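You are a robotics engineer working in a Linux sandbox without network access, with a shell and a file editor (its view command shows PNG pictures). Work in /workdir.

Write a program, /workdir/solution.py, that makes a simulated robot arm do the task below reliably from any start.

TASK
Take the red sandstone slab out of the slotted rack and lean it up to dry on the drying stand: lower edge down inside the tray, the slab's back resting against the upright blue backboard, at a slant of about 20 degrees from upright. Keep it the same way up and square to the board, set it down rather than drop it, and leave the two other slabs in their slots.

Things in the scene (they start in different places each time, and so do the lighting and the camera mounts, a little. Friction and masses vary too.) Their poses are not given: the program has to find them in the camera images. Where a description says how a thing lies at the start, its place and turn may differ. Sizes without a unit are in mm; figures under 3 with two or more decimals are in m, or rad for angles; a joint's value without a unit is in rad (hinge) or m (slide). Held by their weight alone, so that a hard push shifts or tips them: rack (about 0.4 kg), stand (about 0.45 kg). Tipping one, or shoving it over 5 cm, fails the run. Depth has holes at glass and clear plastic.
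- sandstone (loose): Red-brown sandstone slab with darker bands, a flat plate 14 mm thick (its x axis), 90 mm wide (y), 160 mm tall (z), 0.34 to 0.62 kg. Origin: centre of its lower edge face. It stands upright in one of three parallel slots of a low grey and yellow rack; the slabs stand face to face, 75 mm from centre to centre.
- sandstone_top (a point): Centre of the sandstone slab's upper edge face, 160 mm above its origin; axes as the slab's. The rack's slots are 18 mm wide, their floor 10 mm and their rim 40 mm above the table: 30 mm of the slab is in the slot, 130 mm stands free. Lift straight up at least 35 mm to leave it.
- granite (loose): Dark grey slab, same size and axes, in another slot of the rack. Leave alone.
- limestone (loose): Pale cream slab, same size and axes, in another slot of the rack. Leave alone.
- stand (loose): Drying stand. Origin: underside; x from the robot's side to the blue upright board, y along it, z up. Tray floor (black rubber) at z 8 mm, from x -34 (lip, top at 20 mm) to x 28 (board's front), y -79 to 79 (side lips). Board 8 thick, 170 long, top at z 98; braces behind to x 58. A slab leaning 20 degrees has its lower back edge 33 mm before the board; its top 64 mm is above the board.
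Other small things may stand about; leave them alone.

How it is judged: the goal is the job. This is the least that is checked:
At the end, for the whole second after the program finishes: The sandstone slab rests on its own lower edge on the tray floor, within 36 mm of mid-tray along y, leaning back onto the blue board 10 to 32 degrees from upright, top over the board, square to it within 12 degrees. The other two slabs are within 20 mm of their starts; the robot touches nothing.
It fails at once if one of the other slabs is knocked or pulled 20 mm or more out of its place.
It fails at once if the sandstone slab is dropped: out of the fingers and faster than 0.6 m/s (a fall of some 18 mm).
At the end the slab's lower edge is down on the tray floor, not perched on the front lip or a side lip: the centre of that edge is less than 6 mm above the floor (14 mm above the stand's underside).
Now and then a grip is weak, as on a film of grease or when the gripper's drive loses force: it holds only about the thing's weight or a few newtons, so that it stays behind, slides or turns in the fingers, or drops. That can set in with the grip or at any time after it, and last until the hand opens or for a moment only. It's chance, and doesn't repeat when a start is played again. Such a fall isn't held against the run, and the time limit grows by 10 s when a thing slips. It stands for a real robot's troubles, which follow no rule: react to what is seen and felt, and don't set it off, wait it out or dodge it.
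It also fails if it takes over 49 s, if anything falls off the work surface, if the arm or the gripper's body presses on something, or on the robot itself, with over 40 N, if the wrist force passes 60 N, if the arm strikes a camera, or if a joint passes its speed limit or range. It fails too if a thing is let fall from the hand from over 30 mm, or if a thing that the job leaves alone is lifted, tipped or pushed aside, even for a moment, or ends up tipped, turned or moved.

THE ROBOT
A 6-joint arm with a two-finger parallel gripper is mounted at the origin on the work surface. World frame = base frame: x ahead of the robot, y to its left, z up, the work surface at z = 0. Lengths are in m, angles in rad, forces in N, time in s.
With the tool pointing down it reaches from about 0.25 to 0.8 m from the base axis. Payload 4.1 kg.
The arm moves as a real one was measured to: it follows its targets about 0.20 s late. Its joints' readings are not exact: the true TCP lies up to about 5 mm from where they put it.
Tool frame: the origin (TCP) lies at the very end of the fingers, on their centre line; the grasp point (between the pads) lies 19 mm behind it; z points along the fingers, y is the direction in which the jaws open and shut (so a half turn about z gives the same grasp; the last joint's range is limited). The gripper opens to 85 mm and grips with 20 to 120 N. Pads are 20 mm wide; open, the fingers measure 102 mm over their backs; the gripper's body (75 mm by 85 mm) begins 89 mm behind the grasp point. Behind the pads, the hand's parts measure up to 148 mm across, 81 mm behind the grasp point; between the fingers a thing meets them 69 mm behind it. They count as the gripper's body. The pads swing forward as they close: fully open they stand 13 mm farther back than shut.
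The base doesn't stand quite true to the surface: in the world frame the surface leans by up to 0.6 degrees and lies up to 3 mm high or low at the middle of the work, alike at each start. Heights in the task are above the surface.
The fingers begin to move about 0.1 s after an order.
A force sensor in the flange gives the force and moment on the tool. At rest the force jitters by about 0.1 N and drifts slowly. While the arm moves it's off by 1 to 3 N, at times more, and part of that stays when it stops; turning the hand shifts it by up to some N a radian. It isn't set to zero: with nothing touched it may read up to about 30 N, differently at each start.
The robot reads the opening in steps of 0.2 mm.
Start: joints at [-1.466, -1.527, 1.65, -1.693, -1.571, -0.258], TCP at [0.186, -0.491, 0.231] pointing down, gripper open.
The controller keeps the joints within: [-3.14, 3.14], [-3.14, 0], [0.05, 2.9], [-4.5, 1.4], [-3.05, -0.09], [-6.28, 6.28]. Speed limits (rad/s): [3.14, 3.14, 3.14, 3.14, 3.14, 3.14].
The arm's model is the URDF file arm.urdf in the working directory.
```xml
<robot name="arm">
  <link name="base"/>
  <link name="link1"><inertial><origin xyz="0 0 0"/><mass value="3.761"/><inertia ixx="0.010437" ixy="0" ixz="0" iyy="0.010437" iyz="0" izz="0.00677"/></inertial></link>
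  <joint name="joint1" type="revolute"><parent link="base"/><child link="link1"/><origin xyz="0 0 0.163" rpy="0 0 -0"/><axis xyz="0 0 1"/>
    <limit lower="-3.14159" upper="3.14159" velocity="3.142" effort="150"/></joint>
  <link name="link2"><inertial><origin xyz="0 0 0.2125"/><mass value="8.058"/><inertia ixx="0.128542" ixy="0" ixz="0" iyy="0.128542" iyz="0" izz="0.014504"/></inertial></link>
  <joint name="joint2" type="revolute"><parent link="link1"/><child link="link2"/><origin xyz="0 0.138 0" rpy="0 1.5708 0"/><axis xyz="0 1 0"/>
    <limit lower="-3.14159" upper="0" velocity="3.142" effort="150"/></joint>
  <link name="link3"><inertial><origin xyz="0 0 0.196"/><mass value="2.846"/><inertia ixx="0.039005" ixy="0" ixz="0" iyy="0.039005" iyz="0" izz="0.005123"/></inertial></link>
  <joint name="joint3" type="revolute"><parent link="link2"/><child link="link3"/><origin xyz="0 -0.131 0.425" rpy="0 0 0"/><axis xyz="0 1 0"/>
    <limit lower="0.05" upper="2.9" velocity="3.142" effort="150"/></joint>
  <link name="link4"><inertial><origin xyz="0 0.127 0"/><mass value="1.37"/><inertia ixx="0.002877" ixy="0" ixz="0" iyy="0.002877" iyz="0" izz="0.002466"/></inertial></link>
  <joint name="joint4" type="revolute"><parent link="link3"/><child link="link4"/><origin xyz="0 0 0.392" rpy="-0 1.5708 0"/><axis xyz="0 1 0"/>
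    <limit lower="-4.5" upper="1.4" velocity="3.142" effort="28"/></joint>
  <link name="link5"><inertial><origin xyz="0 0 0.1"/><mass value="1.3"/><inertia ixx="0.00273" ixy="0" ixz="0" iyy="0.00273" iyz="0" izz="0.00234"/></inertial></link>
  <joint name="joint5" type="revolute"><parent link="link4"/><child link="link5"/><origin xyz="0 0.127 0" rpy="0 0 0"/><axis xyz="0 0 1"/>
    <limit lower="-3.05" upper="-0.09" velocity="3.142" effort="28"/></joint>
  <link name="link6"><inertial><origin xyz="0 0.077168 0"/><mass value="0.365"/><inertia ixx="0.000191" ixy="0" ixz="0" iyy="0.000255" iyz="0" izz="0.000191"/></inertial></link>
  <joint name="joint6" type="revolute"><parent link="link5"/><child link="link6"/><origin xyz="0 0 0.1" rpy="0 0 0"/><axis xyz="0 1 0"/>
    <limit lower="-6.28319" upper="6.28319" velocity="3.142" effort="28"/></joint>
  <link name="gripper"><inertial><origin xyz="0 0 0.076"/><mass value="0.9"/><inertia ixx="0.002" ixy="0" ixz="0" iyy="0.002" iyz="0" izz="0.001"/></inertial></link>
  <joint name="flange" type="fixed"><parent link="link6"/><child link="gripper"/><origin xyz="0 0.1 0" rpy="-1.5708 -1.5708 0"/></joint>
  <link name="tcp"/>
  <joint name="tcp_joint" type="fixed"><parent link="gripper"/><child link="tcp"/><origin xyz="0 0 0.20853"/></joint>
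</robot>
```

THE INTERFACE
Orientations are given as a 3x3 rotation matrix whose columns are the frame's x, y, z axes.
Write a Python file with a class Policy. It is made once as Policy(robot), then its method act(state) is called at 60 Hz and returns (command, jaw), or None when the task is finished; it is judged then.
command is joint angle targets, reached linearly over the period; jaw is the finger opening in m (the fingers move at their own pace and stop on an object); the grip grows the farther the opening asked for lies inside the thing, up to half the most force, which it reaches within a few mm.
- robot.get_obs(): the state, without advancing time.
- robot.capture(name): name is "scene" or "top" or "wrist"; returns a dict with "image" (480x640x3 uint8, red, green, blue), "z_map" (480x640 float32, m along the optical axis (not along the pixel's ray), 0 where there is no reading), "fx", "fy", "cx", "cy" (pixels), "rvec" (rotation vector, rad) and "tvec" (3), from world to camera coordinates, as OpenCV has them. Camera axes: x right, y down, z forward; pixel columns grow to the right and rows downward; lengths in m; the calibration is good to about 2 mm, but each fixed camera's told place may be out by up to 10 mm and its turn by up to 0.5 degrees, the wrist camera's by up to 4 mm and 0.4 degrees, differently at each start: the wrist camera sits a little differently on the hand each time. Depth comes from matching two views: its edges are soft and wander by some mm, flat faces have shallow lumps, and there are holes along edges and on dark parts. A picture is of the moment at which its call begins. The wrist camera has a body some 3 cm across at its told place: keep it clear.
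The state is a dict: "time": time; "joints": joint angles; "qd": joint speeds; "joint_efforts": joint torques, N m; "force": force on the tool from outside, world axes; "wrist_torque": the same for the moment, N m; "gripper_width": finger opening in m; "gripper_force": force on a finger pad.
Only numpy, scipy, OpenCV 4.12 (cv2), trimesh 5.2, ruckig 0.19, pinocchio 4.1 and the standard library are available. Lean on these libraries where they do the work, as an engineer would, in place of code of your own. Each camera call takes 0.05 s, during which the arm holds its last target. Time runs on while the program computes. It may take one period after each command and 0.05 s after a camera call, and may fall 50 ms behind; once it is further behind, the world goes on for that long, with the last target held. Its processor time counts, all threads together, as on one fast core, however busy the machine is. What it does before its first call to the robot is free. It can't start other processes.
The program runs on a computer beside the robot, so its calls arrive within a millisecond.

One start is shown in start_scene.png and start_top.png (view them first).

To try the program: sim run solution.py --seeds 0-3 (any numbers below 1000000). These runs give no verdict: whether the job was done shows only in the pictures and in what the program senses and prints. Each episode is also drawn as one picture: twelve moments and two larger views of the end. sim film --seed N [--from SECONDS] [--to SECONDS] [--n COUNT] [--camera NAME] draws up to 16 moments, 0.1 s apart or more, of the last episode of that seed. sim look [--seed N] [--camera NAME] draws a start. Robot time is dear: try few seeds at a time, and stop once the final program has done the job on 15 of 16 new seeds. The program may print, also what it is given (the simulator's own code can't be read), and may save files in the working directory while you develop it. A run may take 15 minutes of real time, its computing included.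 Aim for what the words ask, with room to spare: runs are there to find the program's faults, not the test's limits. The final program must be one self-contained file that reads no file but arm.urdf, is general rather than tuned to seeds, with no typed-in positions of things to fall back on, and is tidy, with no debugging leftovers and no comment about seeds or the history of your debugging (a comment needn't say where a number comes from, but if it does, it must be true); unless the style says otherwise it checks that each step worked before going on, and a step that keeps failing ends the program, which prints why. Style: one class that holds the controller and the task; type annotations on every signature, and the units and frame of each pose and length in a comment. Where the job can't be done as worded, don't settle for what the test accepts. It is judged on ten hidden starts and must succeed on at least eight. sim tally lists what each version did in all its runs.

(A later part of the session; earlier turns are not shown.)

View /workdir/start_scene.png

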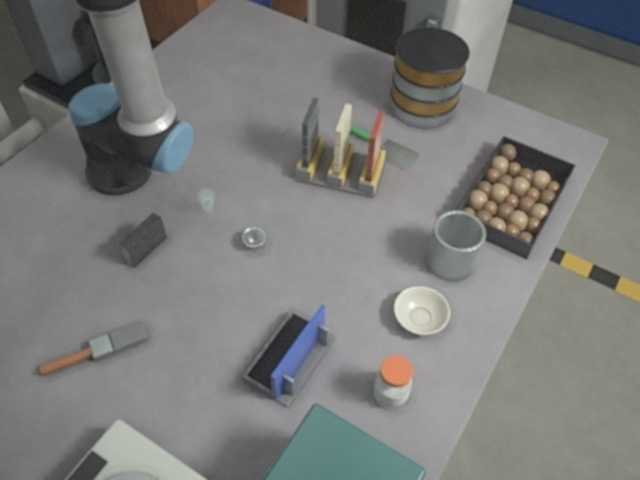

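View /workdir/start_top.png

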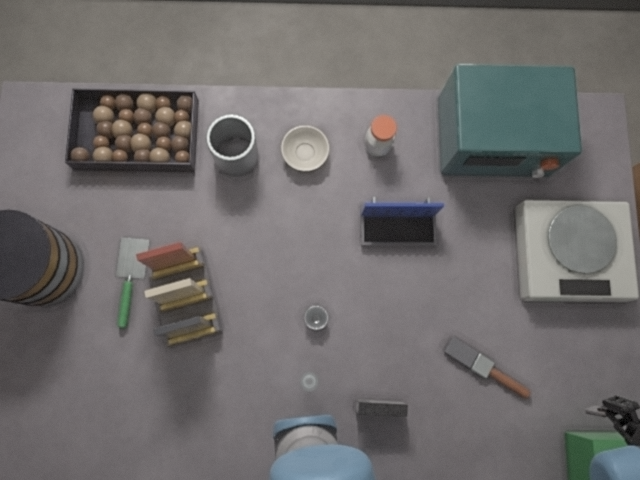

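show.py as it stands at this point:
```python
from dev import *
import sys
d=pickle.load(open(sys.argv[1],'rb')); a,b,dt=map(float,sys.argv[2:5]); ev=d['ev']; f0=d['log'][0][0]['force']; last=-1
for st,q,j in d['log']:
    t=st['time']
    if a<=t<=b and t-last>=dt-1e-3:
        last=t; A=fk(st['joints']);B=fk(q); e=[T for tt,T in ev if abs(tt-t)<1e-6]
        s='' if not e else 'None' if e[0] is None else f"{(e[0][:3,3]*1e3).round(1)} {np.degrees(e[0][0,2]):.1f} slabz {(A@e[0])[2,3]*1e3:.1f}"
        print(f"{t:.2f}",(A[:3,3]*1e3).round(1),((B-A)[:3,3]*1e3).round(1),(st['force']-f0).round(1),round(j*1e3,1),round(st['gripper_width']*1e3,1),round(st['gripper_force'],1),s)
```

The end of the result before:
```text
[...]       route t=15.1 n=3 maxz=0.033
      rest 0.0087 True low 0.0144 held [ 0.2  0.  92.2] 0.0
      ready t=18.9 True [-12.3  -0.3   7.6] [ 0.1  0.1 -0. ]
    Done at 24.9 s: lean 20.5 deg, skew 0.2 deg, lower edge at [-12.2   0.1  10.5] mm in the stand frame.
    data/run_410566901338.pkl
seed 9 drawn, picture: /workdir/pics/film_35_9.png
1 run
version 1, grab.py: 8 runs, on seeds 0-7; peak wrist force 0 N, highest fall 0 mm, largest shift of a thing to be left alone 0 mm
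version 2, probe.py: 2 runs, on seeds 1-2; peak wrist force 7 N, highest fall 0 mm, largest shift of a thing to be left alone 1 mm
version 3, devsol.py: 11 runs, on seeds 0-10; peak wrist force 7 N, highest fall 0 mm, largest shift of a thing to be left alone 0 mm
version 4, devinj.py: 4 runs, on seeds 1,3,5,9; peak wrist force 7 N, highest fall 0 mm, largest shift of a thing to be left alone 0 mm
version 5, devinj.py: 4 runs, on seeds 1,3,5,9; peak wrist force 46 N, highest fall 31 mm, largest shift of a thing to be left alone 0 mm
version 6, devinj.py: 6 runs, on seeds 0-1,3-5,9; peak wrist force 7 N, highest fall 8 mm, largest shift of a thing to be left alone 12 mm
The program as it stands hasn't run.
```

```bash
cd /workdir; python show.py data/run_227016485403.pkl 9.5 11.6 .06; echo; python show.py data/run_319478850847.pkl 8.5 12 .06; sim film --seed 1 --from 9.5 --to 12.5 --n 16 --camera scene; sim film --seed 4 --from 8.6 --to 11.9 --n 16 --camera wrist
```

```text
9.55 [ 530.9 -123.1  141.9] [ 0.  41.2  0.6] [ 0.   0.  -5.4] 0.0 13.0 58.6 [ 0.6  0.  92. ] 0.1 slabz 49.9
9.62 [ 530.9 -113.2  141.9] [ 0.1 41.3  0.6] [-1.1 -0.7 -5.3] 0.0 13.0 60.0 [ 0.2  0.  91.9] 0.3 slabz 50.0
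9.68 [ 530.9 -103.2  141.9] [ 0.1 39.9 -4.2] [ 0.2 -1.2 -5.6] 0.0 13.0 60.0 [ 0.4  0.  91.9] 0.3 slabz 50.0
9.75 [531.  -93.3 142. ] [ 0.6 22.  -0.7] [-0.3 -0.2  0.5] 0.0 14.2 60.0 [ 1.1  0.  95.6] -0.0 slabz 46.4
9.82 [531.3 -83.6 142. ] [ 0.2 12.3 -0.7] [1.  1.3 1.2] 0.0 14.2 60.0 
9.88 [530.9 -75.4 140.6] [0.6 4.1 0.8] [-2.   4.8 -3.3] 0.0 14.2 60.0 
9.95 [531.  -72.7 140.5] [0.6 1.4 0.9] [-1.4  1.5 -2.9] 0.0 14.2 60.0 
10.02 [531.1 -71.7 140.7] [0.4 0.4 0.7] [-1.3  0.8 -3.8] 0.0 14.2 60.0 
10.08 [531.2 -71.4 140.8] [0.4 0.1 0.6] [-1.   0.4 -3.7] 0.0 14.2 60.0 
10.15 [531.2 -71.2 140.9] [ 0.4 -0.2  0.5] [-1.1  0.5 -3.5] 0.0 14.2 60.0 [ 24.4   0.  113.8] -22.0 slabz 26.9
10.27 [531.2 -71.1 140.9] [ 0.5 -1.   0.8] [-1.   0.3 -4. ] 0.0 14.2 60.0 [ 25.1   0.  113.7] -22.2 slabz 27.1
10.33 [531.2 -71.1 140.9] [ 0.7 -2.6  1.7] [-1.1  0.3 -4.1] 0.0 14.2 60.0 [ 24.4   0.  113.9] -22.1 slabz 26.9
10.40 [531.2 -71.2 141. ] [ 1.1 -4.9  2.9] [-1.   0.4 -4.3] 0.0 14.2 60.0 [ 24.5   0.  113.9] -22.1 slabz 26.9
10.47 [531.3 -71.4 141.2] [ 1.4 -7.3  4. ] [-1.1  1.  -3.5] 0.0 14.2 60.0 [ 25.2   0.  113.9] -22.4 slabz 27.0
10.53 [531.4 -72.4 141.7] [ 1.7 -9.1  4.9] [-1.2  1.2 -4.1] 0.0 14.2 60.0 [ 24.9   0.  114.1] -22.3 slabz 27.1
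10.60 [531.7 -73.9 142.5] [  1.8 -10.3   5.5] [-0.4  1.7 -3.7] 0.0 14.2 60.0 [ 25.2   0.  114. ] -22.4 slabz 27.7
10.67 [532.  -75.9 143.6] [  1.9 -10.9   5.8] [-1.7  1.8 -2.8] 0.0 14.2 60.0 [ 24.7   0.  114.2] -22.2 slabz 28.2
10.73 [532.4 -78.3 144.7] [  1.9 -11.3   6. ] [-1.4  1.6 -2.9] 0.0 14.2 60.0 [ 25.    0.  114.5] -22.4 slabz 28.7
10.80 [532.8 -80.9 146. ] [  1.9 -11.4   6.1] [-1.7  2.6 -2.5] 0.0 14.2 60.0 [ 23.9   0.  115.2] -22.2 slabz 29.1
10.87 [533.2 -83.5 147.4] [ 0.8 -5.9  3.2] [-2.   2.  -1.8] 0.0 14.2 60.0 [ 24.3   0.  115.6] -22.6 slabz 29.8
10.93 [533.6 -86.1 148.8] [ 0.4 -3.3  1.8] [-0.9  1.9 -1.2] 0.0 14.2 60.0 
11.00 [534.1 -88.5 150. ] [ 0.  -0.9  0.6] [-0.7  0.2 -0.9] 0.0 14.2 60.0 
11.07 [534.1 -89.3 150.3] [-0.  -0.2  0.3] [-1.   1.4 -0.9] 0.0 14.2 60.0 
11.13 [534.1 -89.4 150.4] [-0.  -0.   0.2] [-0.3  0.  -0.7] 0.0 14.2 60.0 
11.20 [534.1 -89.5 150.5] [-0.   0.1  0.1] [-0.2 -0.  -0.7] 0.0 14.2 60.0 
11.27 [534.1 -89.5 150.6] [-0.  0.  0.] [-0.3 -0.1 -0.9] 0.0 14.2 60.0 [-120.3    0.   179.7] 22.6 slabz -6.2
11.33 [534.1 -89.5 150.6] [-0.  0. -0.] [-0.4  0.  -0.8] 0.0 14.2 60.0 
11.40 [534.1 -89.4 150.6] [-0.   0.  -0.5] [-0.2 -0.1 -0.7] 0.0 14.2 60.0 
11.47 [534.1 -89.4 150.5] [-0. -0. -1.] [-0.  -0.2 -0.8] 0.0 14.2 60.0 
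11.53 [534.1 -89.5 150.3] [-0.   0.  -1.3] [-0.2 -0.5 -0.6] 0.0 14.2 60.0 
11.60 [534.1 -89.5 149.9] [-0.   0.  -1.5] [-0.4 -0.1 -0.6] 0.0 14.2 60.0 

8.50 [538.3 131.8 139.2] [-25.5 -30.6   0.3] [-1.2  2.6 -6.1] 0.0 13.0 59.2 [-0.1  0.  91.9] 0.3 slabz 47.4
8.57 [532.7 124.3 139.2] [-26.9 -30.3   0.3] [-0.7  2.3 -6.4] 0.0 13.0 59.2 [ 0.2  0.  91.9] 0.3 slabz 47.3
8.63 [526.6 116.8 139.2] [-27.7 -30.    0.2] [-0.2  1.6 -6.6] 0.0 13.0 60.0 [ 0.2  0.  91.9] 0.3 slabz 47.3
8.70 [520.2 109.5 139.2] [-28.2 -29.8   0.2] [ 0.4  2.4 -5.9] 0.0 13.0 60.0 [ 0.2  0.  91.9] 0.3 slabz 47.3
8.77 [513.6 102.1 139.3] [-15.4 -16.5   0.3] [ 1.1  2.4 -0.7] 0.0 14.2 60.0 [-0.5  0.  95.1] 0.5 slabz 44.2
8.83 [506.9  94.8 139.6] [-8.8 -9.2  0.1] [-0.7  1.  -1.4] 0.0 14.2 60.0 
8.90 [501.3  89.  139.4] [-3.2 -3.3  0.2] [-0.7  0.7 -3. ] 0.0 14.2 60.0 
8.97 [499.3  86.9 139.5] [-1.2 -1.2  0.1] [ 1.1  1.4 -3.3] 0.0 14.2 60.0 
9.03 [498.6  86.1 139.5] [-0.5 -0.5  0.1] [ 0.7  1.8 -3.2] 0.0 14.2 60.0 
9.10 [498.3  85.9 139.5] [-0.2 -0.2  0.2] [ 0.7  1.9 -3. ] 0.0 14.2 60.0 
9.17 [498.2  85.7 139.4] [ 0.  -0.   0.3] [ 0.7  1.9 -3. ] 0.0 14.2 60.0 [-19.6   0.  106.1] 11.7 slabz 33.4
9.28 [498.   85.6 139.4] [0.5 0.7 0.8] [ 0.8  2.  -3.3] 0.0 14.2 60.0 [-19.9   0.  106.1] 11.8 slabz 33.3
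9.35 [498.   85.7 139.4] [1.3 1.9 1.9] [ 0.4  1.9 -3. ] 0.0 14.2 60.0 [-20.    0.  106.1] 11.8 slabz 33.4
9.42 [498.   85.7 139.4] [2.5 3.8 3.5] [ 0.4  2.  -3.3] 0.0 14.2 60.0 [-20.    0.  106.1] 11.8 slabz 33.3
9.48 [498.2  85.9 139.8] [3.6 5.7 5. ] [ 0.1  1.1 -1.3] 0.0 14.2 60.0 [-20.    0.  106.5] 12.0 slabz 33.2
9.55 [498.7  86.6 140.4] [4.5 7.2 6.3] [-0.   0.9 -1.1] 0.0 14.2 60.0 [-20.2   0.  107. ] 12.3 slabz 33.2
9.62 [499.5  87.8 141.6] [2.4 3.9 3.2] [-0.4  0.2 -1.1] 0.0 14.2 60.0 [-19.9   0.  107.9] 12.6 slabz 33.2
9.68 [500.5  89.5 143. ] [1.4 2.2 1.8] [-0.6  0.5 -0.8] 0.0 14.2 60.0 
9.75 [501.6  91.  144.3] [0.3 0.7 0.5] [ 0.1  1.6 -0.2] 0.0 14.2 60.0 
9.82 [501.8  91.5 144.7] [0.1 0.1 0.2] [-0.2  0.5 -0.6] 0.0 14.2 60.0 
9.88 [501.9  91.6 144.8] [0.  0.1 0.1] [-0.4  0.6 -0.8] 0.0 14.2 60.0 
9.95 [501.9  91.6 144.8] [0.  0.1 0.1] [-0.2  0.5 -1.3] 0.0 14.2 60.0 
10.02 [501.9  91.6 144.8] [0.  0.1 0.1] [-0.2  0.6 -1.4] 0.0 14.2 60.0 [-20.1   0.  110.2] 14.1 slabz 33.5
10.08 [501.8  91.6 144.7] [0.1 0.1 0.1] [-0.3  1.  -1.4] 0.0 14.2 60.0 
10.15 [501.9  91.5 144.7] [ 0.   0.1 -0.4] [-0.3  0.8 -1.4] 0.0 14.2 60.0 
10.22 [501.9  91.5 144.7] [ 0.   0.1 -1. ] [-0.3  0.8 -0.1] 0.0 14.2 60.0 
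10.28 [501.9  91.5 144.6] [-0.   0.1 -1.3] [-0.5  0.5  0.6] 0.0 14.2 60.0 
10.35 [501.9  91.5 144.2] [-0.   0.1 -1.5] [-0.6  0.6 -0.2] 0.0 14.2 60.0 
10.42 [501.9  91.5 143.7] [-0.   0.1 -1.6] [-0.9  0.7  0.5] 0.0 14.2 60.0 
10.48 [501.9  91.5 143.2] [ 0.   0.2 -1.6] [-0.8  0.5  0.4] 0.0 14.2 60.0 
10.55 [501.9  91.5 142.7] [ 0.   0.1 -1.6] [-0.9  0.6  0.6] 0.0 14.2 60.0 
10.62 [501.9  91.5 142.2] [-0.   0.1 -1.6] [-0.9  0.7  0.5] 0.0 14.2 60.0 
10.68 [501.9  91.4 141.7] [ 0.   0.2 -1.6] [-0.9  0.5  0.7] 0.0 14.2 60.0 
10.75 [501.9  91.4 141.1] [ 0.   0.2 -1.6] [-0.8  0.5  0.1] 0.0 14.2 60.0 
10.82 [501.9  91.4 140.6] [ 0.   0.2 -1.6] [-0.8  0.4  0.3] 0.0 14.2 60.0 
10.88 [501.9  91.4 140. ] [ 0.   0.2 -1.3] [-1.1  0.5  0.5] 0.0 14.2 60.0 
10.95 [501.8  91.4 139.5] [ 0.   0.2 -0.8] [-0.6  0.6  0.4] 0.0 14.2 60.0 
11.02 [501.8  91.4 139.2] [ 0.1  0.2 -0.4] [-0.4  1.   0.3] 0.0 14.2 60.0 
11.08 [501.9  91.5 139. ] [0. 0. 0.] [-0.1  2.4  0.7] 0.0 14.2 60.0 
11.15 [501.9  91.5 138.9] [-0.  -0.   0.1] [-0.2  2.2  0.4] 0.0 14.2 60.0 
11.22 [501.9  91.6 138.9] [ 0.  -0.   0.1] [-0.1  2.1  0.7] 0.0 14.2 60.0 
11.28 [501.9  91.5 138.9] [ 0.  -0.   0.1] [-0.3  2.2  0.5] 0.0 14.2 60.0 
11.35 [501.9  91.5 139. ] [0. 0. 0.] [-0.2  2.1  0.3] 0.0 14.2 60.0 
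11.42 [501.9  91.5 139. ] [-0.  0.  0.] [-0.4  2.4  0.4] 0.0 14.2 60.0 
11.50 [501.9  91.5 139.1] [-0.  0. -0.] [-0.1  2.3  0.5] 0.0 14.2 60.0 
11.57 [501.9  91.5 139. ] [ 0. -0. -0.] [-0.2  2.2  0.5] 0.0 14.2 60.0 
11.65 [501.9  91.5 139. ] [0. 0. 0.] [-0.2  2.1  0.4] 0.0 14.2 60.0 
11.72 [501.9  91.5 139. ] [ 0. -0.  0.] [-0.1  2.3  0.4] 0.0 14.2 60.0 
11.80 [501.9  91.5 139.1] [ 0. -0. -0.] [-0.3  2.3  0.6] 0.0 14.2 60.0 
11.87 [501.9  91.5 139. ] [-0.  0.  0.] [-0.1  2.3  0.5] 0.0 14.2 60.0 
picture: /workdir/pics/part_1_1.png
picture: /workdir/pics/part_2_4.png
```

View /workdir/pics/part_1_1.png

View /workdir/pics/part_2_4.png

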